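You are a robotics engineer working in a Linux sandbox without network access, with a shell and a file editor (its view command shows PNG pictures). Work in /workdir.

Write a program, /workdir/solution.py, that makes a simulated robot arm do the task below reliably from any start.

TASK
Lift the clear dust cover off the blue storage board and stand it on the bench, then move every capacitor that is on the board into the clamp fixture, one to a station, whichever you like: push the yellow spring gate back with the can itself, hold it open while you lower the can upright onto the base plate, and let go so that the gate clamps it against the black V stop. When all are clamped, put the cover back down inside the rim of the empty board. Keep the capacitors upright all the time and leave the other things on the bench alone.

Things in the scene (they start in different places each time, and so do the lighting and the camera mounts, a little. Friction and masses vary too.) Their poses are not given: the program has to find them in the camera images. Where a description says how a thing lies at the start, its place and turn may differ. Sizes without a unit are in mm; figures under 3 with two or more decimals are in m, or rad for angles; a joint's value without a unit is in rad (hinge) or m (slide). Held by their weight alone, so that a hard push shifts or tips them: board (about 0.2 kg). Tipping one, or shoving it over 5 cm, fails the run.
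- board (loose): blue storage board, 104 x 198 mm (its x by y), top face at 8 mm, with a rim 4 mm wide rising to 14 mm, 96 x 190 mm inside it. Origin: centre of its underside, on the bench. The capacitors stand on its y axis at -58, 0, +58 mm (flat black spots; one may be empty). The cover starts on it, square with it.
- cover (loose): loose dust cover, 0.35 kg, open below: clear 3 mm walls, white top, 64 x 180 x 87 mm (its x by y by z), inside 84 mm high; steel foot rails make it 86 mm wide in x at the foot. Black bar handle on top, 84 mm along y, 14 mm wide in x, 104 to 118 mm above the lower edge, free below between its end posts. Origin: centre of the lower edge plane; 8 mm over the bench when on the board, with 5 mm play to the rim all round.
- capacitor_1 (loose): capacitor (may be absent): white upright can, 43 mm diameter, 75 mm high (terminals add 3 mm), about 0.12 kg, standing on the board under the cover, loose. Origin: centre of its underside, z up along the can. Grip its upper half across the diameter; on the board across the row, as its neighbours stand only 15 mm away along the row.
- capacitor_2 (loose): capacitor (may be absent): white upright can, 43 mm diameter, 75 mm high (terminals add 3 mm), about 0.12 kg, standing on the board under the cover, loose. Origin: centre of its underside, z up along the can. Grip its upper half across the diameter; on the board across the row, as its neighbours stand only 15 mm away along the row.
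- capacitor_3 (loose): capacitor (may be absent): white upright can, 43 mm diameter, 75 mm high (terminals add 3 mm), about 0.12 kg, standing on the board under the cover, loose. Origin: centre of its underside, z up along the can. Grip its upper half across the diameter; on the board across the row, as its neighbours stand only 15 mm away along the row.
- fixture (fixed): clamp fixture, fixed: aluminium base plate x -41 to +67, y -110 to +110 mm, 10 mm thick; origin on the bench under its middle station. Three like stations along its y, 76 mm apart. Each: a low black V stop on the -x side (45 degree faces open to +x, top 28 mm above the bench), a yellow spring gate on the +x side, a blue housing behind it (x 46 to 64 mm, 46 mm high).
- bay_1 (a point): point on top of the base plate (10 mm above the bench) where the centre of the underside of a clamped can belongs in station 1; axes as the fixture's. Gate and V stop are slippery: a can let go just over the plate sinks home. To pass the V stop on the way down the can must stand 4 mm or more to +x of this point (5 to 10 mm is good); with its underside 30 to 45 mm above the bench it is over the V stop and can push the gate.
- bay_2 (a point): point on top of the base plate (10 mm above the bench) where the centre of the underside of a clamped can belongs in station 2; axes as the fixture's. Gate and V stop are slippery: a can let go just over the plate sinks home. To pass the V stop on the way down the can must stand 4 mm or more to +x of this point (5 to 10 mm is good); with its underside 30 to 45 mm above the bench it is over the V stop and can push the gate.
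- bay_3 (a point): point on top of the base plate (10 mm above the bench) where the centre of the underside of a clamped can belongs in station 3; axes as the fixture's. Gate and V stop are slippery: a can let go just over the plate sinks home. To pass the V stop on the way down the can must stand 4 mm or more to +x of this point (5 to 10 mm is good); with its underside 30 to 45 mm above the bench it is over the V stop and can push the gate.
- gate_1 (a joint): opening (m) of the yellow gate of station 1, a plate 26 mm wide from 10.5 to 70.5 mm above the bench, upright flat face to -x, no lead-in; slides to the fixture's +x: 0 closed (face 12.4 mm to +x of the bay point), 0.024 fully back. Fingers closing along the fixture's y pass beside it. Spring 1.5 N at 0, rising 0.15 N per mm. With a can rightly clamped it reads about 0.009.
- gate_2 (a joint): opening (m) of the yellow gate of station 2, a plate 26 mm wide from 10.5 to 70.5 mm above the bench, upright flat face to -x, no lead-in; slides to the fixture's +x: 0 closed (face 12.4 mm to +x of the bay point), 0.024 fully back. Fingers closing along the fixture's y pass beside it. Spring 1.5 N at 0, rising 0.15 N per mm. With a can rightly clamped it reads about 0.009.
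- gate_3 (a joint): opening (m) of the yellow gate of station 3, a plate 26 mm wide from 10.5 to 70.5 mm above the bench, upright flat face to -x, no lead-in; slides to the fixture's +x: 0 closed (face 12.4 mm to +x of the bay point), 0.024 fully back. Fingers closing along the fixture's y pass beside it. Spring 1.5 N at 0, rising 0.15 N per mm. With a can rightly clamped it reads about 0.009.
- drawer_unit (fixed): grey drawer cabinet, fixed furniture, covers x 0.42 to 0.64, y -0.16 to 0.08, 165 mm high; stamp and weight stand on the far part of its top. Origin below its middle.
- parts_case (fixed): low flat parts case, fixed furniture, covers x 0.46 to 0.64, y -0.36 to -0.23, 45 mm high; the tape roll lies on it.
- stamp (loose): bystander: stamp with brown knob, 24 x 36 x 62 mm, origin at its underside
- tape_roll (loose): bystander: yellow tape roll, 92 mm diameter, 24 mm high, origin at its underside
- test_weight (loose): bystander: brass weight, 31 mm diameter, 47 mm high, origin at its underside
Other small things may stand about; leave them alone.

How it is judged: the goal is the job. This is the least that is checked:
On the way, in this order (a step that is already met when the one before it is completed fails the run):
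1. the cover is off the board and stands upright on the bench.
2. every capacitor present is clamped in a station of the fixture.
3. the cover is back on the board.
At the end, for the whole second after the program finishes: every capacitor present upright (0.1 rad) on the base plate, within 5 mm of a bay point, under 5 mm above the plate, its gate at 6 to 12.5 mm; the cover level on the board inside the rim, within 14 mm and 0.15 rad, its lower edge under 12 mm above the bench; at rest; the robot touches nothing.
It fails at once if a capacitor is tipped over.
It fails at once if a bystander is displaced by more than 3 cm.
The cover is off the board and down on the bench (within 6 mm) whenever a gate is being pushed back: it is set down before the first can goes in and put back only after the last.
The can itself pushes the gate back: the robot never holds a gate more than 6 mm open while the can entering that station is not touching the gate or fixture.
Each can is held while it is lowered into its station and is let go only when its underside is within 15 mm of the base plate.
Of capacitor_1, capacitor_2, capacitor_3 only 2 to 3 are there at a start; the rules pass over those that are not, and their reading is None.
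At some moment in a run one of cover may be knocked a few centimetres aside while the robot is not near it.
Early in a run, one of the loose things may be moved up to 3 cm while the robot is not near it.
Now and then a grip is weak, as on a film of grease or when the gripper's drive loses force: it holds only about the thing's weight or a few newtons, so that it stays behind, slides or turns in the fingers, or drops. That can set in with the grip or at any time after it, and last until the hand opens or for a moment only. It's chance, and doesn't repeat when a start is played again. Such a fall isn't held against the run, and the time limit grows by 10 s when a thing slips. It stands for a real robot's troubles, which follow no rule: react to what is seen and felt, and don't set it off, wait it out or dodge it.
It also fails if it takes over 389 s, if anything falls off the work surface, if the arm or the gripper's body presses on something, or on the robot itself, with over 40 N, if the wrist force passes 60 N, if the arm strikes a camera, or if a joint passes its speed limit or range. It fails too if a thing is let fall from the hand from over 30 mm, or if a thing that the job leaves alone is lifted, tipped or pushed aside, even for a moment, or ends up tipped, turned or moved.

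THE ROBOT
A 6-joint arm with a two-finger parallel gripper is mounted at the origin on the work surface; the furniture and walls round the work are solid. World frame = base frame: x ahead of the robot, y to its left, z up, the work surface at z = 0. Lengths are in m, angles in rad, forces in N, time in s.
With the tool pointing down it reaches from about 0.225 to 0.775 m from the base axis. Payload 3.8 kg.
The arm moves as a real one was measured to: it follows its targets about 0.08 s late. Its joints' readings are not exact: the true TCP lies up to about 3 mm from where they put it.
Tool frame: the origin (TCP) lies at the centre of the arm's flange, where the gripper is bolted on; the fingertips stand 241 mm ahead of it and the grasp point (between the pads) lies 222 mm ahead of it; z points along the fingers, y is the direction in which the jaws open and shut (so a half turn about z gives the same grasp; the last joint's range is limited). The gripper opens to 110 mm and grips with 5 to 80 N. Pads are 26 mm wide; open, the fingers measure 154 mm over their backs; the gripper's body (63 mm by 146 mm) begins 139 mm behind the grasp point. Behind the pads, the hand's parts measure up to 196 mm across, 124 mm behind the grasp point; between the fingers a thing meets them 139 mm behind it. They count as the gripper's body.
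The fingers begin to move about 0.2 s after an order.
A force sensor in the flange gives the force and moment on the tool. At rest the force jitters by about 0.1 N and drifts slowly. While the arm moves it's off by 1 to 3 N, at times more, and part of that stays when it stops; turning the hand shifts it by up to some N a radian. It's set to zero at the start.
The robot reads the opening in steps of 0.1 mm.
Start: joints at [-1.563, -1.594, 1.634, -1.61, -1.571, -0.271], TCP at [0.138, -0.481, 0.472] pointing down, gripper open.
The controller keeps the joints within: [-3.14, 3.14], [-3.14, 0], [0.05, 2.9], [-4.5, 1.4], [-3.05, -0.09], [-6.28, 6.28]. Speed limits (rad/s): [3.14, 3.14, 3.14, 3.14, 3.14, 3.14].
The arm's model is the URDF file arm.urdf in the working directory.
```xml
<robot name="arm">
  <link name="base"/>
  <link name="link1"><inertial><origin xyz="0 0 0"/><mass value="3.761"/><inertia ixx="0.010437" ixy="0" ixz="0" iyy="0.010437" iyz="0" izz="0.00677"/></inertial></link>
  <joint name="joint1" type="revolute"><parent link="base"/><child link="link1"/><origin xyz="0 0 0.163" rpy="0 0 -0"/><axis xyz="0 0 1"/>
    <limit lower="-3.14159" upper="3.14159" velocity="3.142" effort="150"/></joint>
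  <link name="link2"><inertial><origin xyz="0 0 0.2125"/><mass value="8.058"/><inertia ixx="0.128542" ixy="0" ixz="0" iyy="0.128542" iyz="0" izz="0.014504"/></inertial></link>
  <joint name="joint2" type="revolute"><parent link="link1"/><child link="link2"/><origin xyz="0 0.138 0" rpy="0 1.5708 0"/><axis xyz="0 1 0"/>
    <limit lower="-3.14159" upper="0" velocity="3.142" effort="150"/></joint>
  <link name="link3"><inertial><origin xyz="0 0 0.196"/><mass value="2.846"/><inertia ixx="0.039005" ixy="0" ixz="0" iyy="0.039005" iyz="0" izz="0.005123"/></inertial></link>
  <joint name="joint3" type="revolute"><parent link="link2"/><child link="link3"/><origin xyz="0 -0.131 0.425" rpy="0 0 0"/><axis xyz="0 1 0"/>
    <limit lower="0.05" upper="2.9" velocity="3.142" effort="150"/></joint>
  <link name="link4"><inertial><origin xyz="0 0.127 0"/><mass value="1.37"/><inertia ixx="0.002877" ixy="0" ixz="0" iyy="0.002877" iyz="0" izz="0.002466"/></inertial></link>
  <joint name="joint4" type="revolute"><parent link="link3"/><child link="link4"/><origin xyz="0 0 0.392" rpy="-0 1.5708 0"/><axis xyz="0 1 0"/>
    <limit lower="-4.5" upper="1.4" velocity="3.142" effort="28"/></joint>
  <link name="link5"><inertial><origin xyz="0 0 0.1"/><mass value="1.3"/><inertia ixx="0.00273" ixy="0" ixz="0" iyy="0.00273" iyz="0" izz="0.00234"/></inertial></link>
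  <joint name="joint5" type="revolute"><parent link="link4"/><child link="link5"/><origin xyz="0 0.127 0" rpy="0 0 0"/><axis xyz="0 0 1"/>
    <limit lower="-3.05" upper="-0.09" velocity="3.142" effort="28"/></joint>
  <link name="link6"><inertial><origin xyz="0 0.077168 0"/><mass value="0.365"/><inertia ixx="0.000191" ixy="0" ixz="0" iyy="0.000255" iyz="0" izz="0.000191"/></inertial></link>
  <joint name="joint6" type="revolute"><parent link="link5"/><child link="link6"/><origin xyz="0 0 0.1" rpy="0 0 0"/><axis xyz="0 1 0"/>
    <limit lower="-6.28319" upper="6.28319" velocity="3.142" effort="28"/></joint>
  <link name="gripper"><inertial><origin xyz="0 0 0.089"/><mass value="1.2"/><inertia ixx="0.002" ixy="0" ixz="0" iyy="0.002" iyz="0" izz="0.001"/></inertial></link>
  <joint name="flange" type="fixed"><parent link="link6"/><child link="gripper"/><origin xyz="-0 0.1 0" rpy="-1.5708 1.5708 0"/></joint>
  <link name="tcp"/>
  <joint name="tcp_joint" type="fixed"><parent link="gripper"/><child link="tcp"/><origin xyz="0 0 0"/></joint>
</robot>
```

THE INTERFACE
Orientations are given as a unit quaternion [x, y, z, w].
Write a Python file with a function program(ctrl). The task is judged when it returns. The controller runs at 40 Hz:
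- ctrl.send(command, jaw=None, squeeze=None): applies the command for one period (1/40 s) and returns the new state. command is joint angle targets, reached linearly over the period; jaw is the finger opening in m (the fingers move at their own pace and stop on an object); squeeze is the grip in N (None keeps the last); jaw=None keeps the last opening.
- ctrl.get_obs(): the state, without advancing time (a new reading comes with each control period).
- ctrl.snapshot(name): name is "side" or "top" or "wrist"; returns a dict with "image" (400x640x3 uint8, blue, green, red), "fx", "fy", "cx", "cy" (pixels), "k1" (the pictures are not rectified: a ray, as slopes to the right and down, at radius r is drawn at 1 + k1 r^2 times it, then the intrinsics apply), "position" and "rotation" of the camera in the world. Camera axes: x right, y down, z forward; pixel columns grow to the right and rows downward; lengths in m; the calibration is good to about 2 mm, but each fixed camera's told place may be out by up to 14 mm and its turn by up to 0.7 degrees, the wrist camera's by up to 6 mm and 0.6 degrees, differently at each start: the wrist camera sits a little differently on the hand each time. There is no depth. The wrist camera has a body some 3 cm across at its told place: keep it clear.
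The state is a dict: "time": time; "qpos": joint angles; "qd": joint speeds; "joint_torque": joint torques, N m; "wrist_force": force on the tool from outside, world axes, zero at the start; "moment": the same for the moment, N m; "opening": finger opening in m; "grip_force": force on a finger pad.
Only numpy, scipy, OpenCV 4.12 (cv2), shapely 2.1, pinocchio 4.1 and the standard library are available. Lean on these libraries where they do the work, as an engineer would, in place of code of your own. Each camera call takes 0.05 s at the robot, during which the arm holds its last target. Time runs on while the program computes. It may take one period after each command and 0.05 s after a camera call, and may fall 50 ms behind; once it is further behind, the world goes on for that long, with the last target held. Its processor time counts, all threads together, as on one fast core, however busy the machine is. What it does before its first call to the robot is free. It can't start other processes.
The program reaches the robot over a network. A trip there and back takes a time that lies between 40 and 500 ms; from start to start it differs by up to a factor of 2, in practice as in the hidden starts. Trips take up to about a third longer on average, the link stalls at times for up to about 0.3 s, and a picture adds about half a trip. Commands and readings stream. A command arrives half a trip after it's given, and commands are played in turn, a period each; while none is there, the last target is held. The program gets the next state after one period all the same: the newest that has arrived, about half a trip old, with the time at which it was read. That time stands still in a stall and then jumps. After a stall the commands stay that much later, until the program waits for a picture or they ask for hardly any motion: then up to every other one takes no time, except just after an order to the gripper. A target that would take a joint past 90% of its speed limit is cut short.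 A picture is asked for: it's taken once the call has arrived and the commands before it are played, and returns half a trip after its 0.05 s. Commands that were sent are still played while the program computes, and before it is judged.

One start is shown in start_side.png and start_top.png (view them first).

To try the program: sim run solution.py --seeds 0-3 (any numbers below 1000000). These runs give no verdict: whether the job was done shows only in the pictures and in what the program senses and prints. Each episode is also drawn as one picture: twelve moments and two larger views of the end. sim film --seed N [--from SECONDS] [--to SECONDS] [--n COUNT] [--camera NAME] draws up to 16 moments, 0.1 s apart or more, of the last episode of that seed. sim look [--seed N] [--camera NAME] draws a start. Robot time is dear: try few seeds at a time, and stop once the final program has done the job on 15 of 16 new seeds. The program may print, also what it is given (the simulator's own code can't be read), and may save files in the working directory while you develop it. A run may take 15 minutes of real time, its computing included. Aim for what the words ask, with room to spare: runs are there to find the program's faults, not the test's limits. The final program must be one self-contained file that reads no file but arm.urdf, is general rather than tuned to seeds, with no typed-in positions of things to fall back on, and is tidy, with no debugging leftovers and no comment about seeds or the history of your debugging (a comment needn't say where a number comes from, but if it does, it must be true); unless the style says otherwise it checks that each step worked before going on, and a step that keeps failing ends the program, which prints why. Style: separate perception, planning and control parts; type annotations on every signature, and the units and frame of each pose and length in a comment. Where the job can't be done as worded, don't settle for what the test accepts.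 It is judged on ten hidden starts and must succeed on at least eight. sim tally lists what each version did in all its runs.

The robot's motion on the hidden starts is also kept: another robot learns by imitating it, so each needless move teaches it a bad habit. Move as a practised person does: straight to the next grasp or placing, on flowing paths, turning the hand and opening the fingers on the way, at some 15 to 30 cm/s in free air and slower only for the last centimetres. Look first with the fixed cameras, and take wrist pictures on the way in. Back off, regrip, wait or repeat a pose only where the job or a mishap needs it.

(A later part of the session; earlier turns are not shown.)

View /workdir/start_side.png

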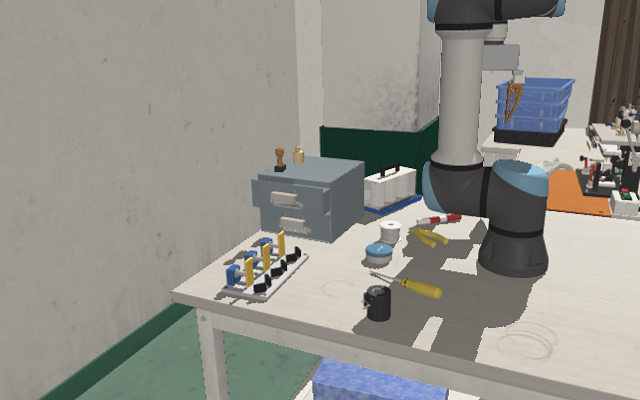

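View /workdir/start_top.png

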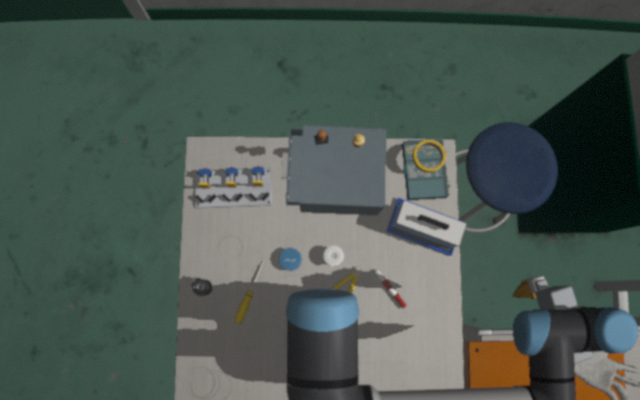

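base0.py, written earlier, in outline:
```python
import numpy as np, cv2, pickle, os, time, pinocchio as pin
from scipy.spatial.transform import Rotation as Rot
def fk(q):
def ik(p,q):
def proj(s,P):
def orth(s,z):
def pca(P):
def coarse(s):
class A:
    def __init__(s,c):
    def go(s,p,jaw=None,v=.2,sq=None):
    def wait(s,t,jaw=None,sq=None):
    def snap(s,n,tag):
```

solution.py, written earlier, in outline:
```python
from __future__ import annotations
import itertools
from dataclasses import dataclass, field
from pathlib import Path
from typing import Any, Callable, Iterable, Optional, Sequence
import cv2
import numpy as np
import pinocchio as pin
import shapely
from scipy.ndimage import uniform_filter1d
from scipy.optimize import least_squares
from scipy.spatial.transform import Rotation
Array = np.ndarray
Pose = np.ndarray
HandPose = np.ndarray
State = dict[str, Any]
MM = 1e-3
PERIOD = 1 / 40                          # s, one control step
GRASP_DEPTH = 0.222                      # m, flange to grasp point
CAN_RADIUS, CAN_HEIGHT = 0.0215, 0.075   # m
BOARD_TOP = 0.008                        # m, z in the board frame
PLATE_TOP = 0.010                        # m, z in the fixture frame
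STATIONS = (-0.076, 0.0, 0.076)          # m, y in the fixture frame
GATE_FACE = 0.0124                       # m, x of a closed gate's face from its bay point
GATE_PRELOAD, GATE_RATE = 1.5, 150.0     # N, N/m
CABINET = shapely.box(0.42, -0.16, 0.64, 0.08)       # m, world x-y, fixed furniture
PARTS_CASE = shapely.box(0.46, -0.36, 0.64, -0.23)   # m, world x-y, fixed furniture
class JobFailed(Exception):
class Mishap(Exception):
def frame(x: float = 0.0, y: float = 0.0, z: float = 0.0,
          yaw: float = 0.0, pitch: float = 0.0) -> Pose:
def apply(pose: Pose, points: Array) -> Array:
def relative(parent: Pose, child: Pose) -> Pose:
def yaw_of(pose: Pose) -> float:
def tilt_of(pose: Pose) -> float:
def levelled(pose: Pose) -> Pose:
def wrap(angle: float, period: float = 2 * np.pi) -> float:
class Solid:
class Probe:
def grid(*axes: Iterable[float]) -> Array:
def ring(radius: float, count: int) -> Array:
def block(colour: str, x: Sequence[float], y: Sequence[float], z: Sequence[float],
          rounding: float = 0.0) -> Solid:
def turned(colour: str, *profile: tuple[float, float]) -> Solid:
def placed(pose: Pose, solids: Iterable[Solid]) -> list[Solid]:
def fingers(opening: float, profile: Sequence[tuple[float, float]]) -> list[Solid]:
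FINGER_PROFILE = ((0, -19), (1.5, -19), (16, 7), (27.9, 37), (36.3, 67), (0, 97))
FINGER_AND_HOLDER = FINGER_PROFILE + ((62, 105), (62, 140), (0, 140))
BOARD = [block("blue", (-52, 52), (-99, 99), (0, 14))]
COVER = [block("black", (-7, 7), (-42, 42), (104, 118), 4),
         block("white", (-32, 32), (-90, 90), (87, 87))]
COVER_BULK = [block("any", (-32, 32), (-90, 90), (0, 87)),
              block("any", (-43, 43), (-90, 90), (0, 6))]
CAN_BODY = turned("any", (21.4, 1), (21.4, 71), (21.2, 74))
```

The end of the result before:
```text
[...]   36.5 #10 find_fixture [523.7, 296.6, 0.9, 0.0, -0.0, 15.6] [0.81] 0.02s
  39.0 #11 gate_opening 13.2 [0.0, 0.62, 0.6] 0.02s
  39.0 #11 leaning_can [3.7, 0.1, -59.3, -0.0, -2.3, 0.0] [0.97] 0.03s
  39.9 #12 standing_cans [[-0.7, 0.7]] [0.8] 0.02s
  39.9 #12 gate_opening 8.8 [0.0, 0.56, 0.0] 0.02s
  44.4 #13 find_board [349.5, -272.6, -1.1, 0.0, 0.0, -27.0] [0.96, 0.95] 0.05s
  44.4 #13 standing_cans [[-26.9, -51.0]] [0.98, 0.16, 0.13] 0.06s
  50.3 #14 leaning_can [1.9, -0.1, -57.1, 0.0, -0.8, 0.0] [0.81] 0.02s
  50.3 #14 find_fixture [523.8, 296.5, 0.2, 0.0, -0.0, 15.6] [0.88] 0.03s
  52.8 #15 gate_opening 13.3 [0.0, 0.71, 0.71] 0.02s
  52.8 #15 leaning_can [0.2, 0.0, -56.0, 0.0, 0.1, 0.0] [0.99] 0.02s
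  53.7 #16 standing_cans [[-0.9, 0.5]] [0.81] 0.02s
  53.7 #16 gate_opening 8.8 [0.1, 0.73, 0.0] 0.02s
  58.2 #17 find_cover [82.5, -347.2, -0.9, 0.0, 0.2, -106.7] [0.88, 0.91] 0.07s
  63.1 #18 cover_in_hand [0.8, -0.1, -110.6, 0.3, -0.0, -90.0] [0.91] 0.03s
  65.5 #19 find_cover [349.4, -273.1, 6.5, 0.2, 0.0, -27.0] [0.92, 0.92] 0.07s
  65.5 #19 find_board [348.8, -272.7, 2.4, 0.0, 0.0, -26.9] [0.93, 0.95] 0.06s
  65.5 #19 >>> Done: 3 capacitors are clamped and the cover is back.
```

```bash
cd /workdir; sim film --seed 0 --from 29 --to 57 --n 16 --camera wrist; sim film --seed 0 --from 53 --to 56.8 --n 16 --camera wrist; ls pics | tail -30
```

View /workdir/pics/film_9_0.png

```text
picture: /workdir/pics/part_0_0.png
picture: /workdir/pics/part_1_0.png
film_2_0.png
film_2_1.png
film_5_0.png
film_5_1.png
film_5_2.png
film_6_2.png
film_9_0.png
film_9_1.png
film_9_2.png
look_1.png
look_10.png
look_11.png
look_12.png
look_13.png
look_14.png
look_15.png
look_16.png
look_17.png
look_18.png
look_19.png
look_2.png
look_3.png
look_4.png
look_5.png
look_6.png
look_7.png
look_8.png
look_9.png
part_0_0.png
part_1_0.png
```

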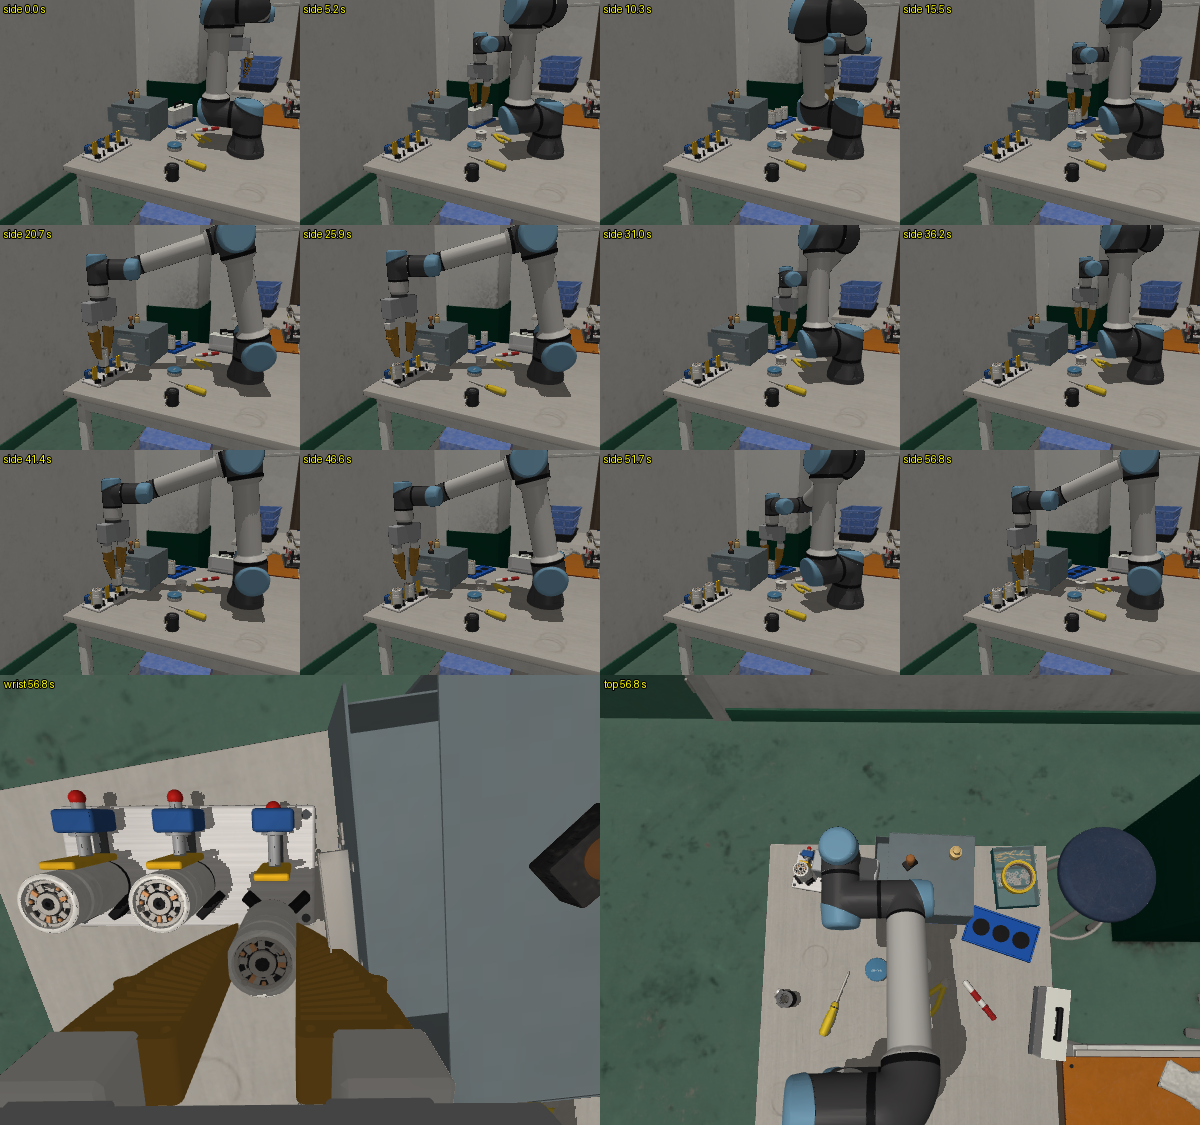

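```bash
cd /workdir; python3 -c "
from base0 import *
S,L=pickle.load(open('d/c1_241716.pkl','rb'))
def z(i,r,c):
    im=cv2.resize(S[i]['image'][r:r+230,c:c+230],None,fx=4,fy=4,interpolation=cv2.INTER_CUBIC); return cv2.convertScaleAbs(im,alpha=1.6)
cv2.imwrite('m.png',np.vstack([np.hstack([z(7,100,370),z(8,0,140)]),np.hstack([z(9,80,30),z(1,130,170)])]))
"
```

View /workdir/m.png

```bash
cd /workdir; sim film --seed 0 --from 56 --to 56.8 --n 4 --camera side
```

View /workdir/pics/part_1_0.png

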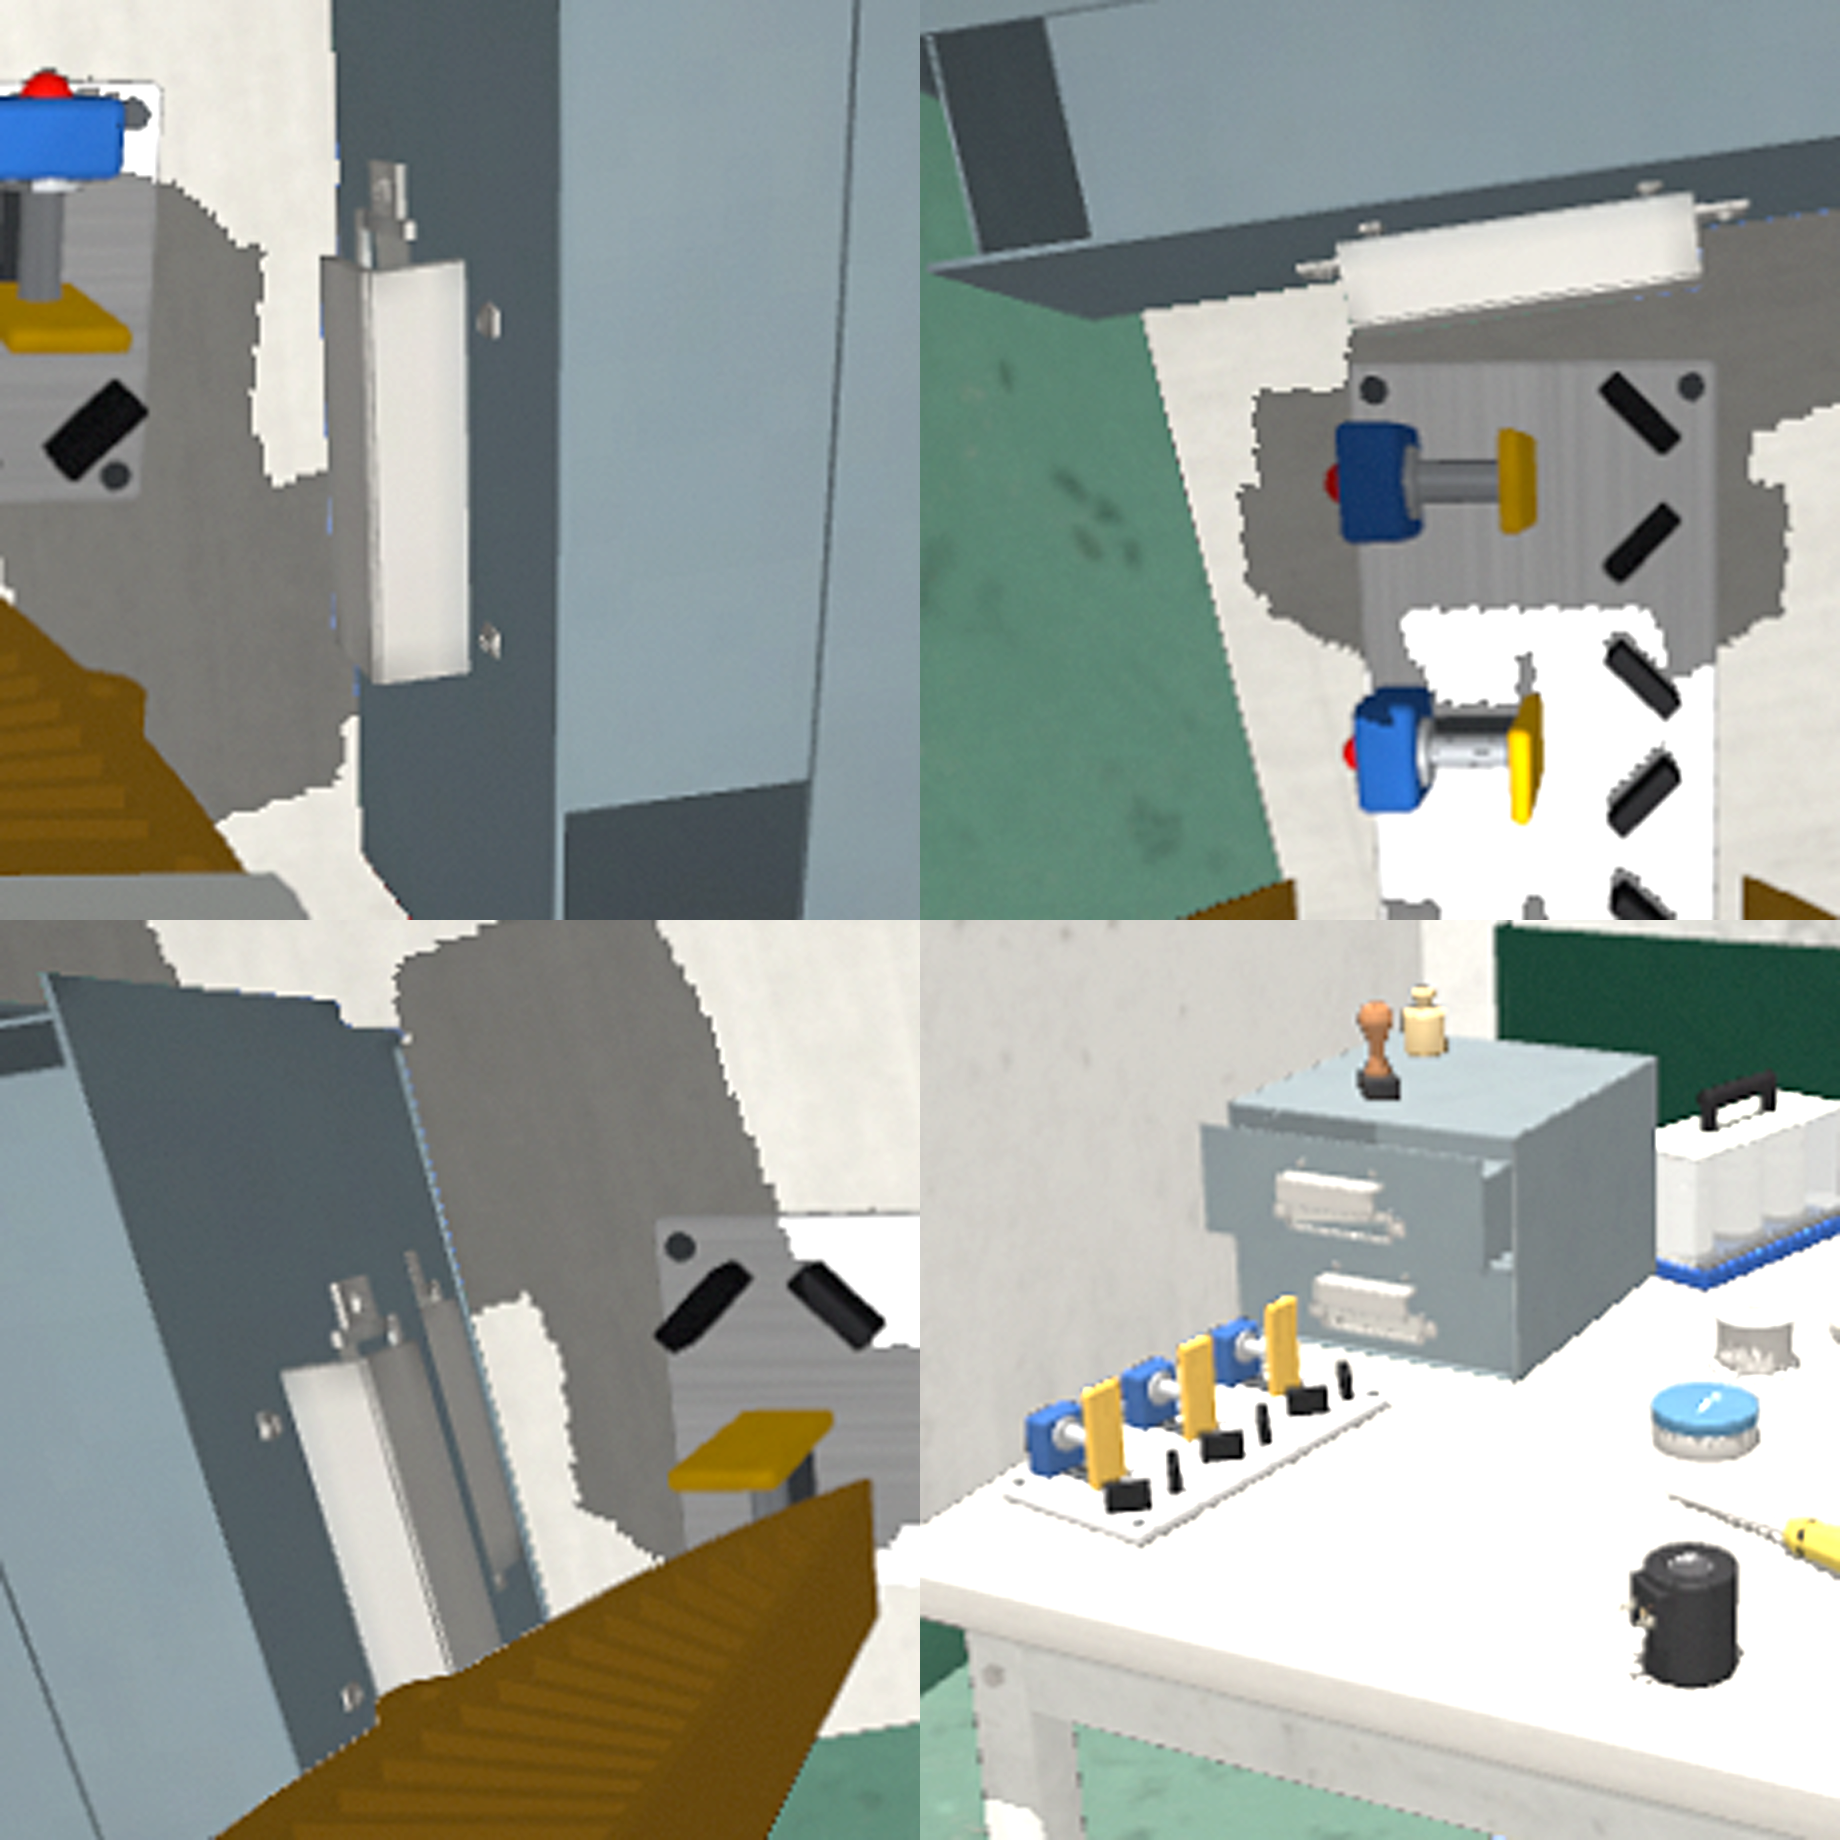

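```text
picture: /workdir/pics/part_2_0.png
```

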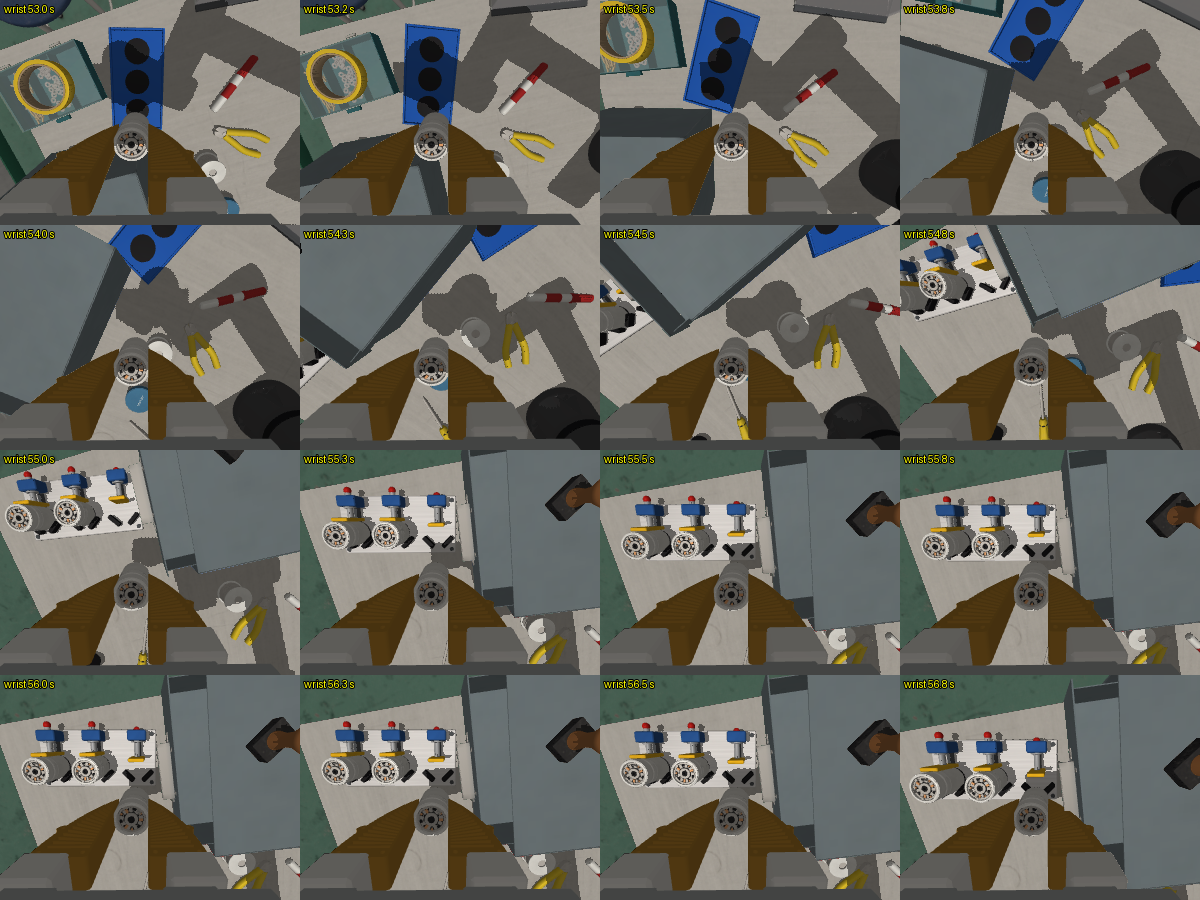

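```bash
cd /workdir; cat > t5.py <<'E'
from solution import *
import pickle
np.set_printoptions(suppress=True)
K=Kinematics();S,_=pickle.load(open('d/c1_241716.pkl','rb')); W=WristCamera()
V={i:W.view(S[i],K.hand(S[i]['obs']['qpos']),S[i]['obs']['opening']) for i in (3,7,8,9)}
O={7:(370,100,0,0),8:(140,0,920,0),9:(30,80,0,920)}
def tri(**d):
    ob=[(V[int(k[1])],np.array([(p[0]-O[int(k[1])][2]-1.5)/4+O[int(k[1])][0],(p[1]-O[int(k[1])][3]-1.5)/4+O[int(k[1])][1]])) for k,p in d.items()]
    r=least_squares(lambda x:np.concatenate([v.project(x)-p for v,p in ob]),[.5,.1,.1]); print((r.x*1e3).round(1),np.abs(r.fun).max().round(1))
tri(v7=(370,272),v8=(1350,322)); tri(v7=(374,683),v8=(1702,272),v9=(362,1358)); tri(v7=(465,262),v8=(1338,245)); tri(v7=(469,672),v8=(1692,192),v9=(283,1372))
r=least_squares(lambda x:np.r_[V[8].project(x)-[140+10/4,268/4],V[7].project(x)[0]-(370+560/4)],[.64,.08,.15]); print(r.x)
F=frame(.5447,.2209,0,-.165); print(apply(F,np.array([[0,-.076,0],[-.025,-.076,0]])))
E
python3 t5.py
```

View /workdir/pics/part_2_0.png

```text
[566.6 107.9 137.7] 0.0
[497.8 111.2 137.2] 0.8
[565.7  93.9 138.5] 0.1
[497.5  96.6 138.3] 0.4
[0.63258376 0.08953302 0.16160844]
[[0.53221682 0.1459322  0.        ]
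 [0.50755636 0.15003851 0.        ]]
```

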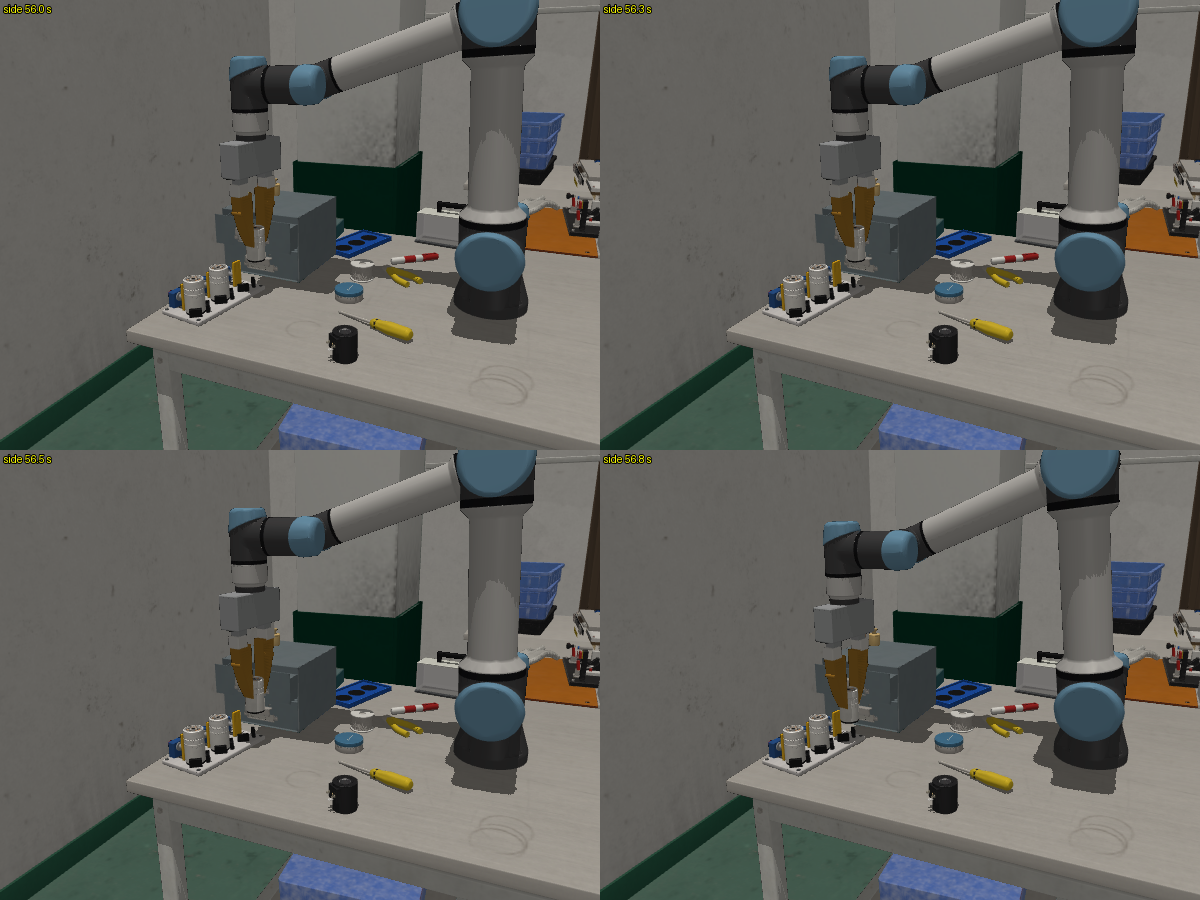

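```bash
cd /workdir; for s in $(seq 100 139); do sim look --seed $s --camera top; done | awk '{print $2}' > looks.txt; cat > t6.py <<'E'
from solution import *
import pickle,glob
np.set_printoptions(suppress=True)
S,_=pickle.load(open('d/c1_241716.pkl','rb')); R=[]
def meas(im):
    s=dict(S[0]); s['image']=im; v=View(s); b,f=survey(v)
    ys=np.arange(.33,.52,.001); xs=np.arange(-.02,.4,.01); o=sample(v.image,v.project(plane(xs,ys,0))); g=(o[...,1]-o[...,2])/(o.sum(2)+10); e=ys[np.argmax(g>.045,axis=1)]
    from scipy.stats import theilslopes
    k,c,*_=theilslopes(e,xs); return np.array([f[0,3],f[1,3]-(c+k*f[0,3]),yaw_of(f)-k,b[0,3],b[1,3]-(c+k*b[0,3]),yaw_of(b)-k])
ref=meas(S[0]['image']); off=.2209-ref[1]
for p in open('looks.txt').read().split():
    r=meas(cv2.imread(p)); r[[1,4]]+=off; R.append(np.r_[r,r[1]-.076*np.cos(r[2])])
R=np.array(R); i=R[:,6].argsort(); print(np.c_[i+100,R[i]].round(3))
K=Kinematics(); I=[]
for f in sorted(glob.glob('d/c1_*')):
    S,_=pickle.load(open(f,'rb')); W=WristCamera()
    V={i:W.view(S[i],K.hand(S[i]['obs']['qpos']),S[i]['obs']['opening']) for i in (3,7)}
    im=V[7].image.astype(np.uint8); cv2.polylines(im,[V[7].project(np.array([[566.6,107.9,137.7],[497.8,111.2,137.2],[497.5,96.6,138.3],[565.7,93.9,138.5]])*MM).round().astype(np.int32)],True,(0,0,255)); I.append(im)
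cv2.imwrite('m.png',np.hstack(I))
E
python3 t6.py
```

View /workdir/m.png

```text
[[106.      0.464   0.215   0.144   0.368  -0.27   -0.486   0.139]
 [122.      0.496   0.221   0.119   0.38   -0.265  -0.601   0.145]
 [120.      0.54    0.227   0.129   0.404  -0.264  -0.501   0.151]
 [130.      0.584   0.229  -0.066   0.428  -0.271  -0.426   0.153]
 [109.      0.544   0.233  -0.041   0.38   -0.291  -0.401   0.157]
 [127.      0.484   0.232   0.229   0.4    -0.264  -0.311   0.158]
 [103.      0.504   0.237   0.058   0.364  -0.264  -0.212   0.161]
 [100.      0.564   0.24   -0.207   0.408  -0.266  -0.207   0.166]
 [108.      0.576   0.243  -0.012   0.38   -0.295  -0.192   0.167]
 [134.      0.488   0.245   0.049   0.348  -0.255  -0.311   0.169]
 [136.      0.58    0.248   0.078   0.4    -0.285  -0.282   0.172]
 [131.      0.576   0.249  -0.106   0.392  -0.24   -0.376   0.173]
 [110.      0.536   0.251  -0.007   0.332  -0.26   -0.277   0.175]
 [123.      0.572   0.251  -0.023   0.388  -0.26   -0.563   0.175]
 [139.      0.476   0.254  -0.009   0.368  -0.274  -0.279   0.178]
 [114.      0.496   0.253   0.241   0.356  -0.265  -0.389   0.179]
 [101.      0.548   0.256  -0.016   0.36   -0.252  -0.466   0.18 ]
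 [115.      0.528   0.26    0.237   0.364  -0.29   -0.483   0.186]
 [137.      0.512   0.262   0.035   0.392  -0.264  -0.505   0.187]
 [138.      0.508   0.263   0.15    0.36   -0.247  -0.3     0.187]
 [119.      0.464   0.262   0.208   0.368  -0.264  -0.422   0.188]
 [135.      0.576   0.265   0.157   0.396  -0.282  -0.383   0.19 ]
 [107.      0.52    0.266   0.128   0.392  -0.288  -0.142   0.191]
 [112.      0.46    0.268  -0.226   0.364  -0.264  -0.496   0.194]
 [129.      0.488   0.265   0.35    0.384  -0.262  -0.46    0.194]
 [128.      0.5     0.274   0.026   0.404  -0.272  -0.244   0.198]
 [111.      0.448   0.273   0.211   0.4    -0.298  -0.239   0.199]
 [133.      0.548   0.275   0.033   0.396  -0.278  -0.237   0.199]
 [104.      0.56    0.275  -0.041   0.36   -0.273  -0.491   0.199]
 [117.      0.56    0.276   0.076   0.392  -0.272  -0.464   0.2  ]
 [113.      0.564   0.276   0.072   0.4    -0.24   -0.558   0.2  ]
 [125.      0.524   0.276  -0.116   0.396  -0.266  -0.296   0.201]
 [102.      0.572   0.278   0.02    0.4    -0.261  -0.43    0.202]
 [121.      0.568   0.283   0.049   0.364  -0.261  -0.491   0.207]
 [132.      0.536   0.291   0.257   0.392  -0.265  -0.193   0.218]
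 [118.      0.556   0.297  -0.022   0.384  -0.287  -0.202   0.221]
 [116.      0.512   0.294   0.259   0.356  -0.274  -0.371   0.221]
 [124.      0.524   0.297   0.229   0.384  -0.243  -0.401   0.223]
 [126.      0.512   0.297   0.301   0.392  -0.297  -0.239   0.225]
 [105.      0.544   0.304   0.023   0.412  -0.281  -0.427   0.228]]
```

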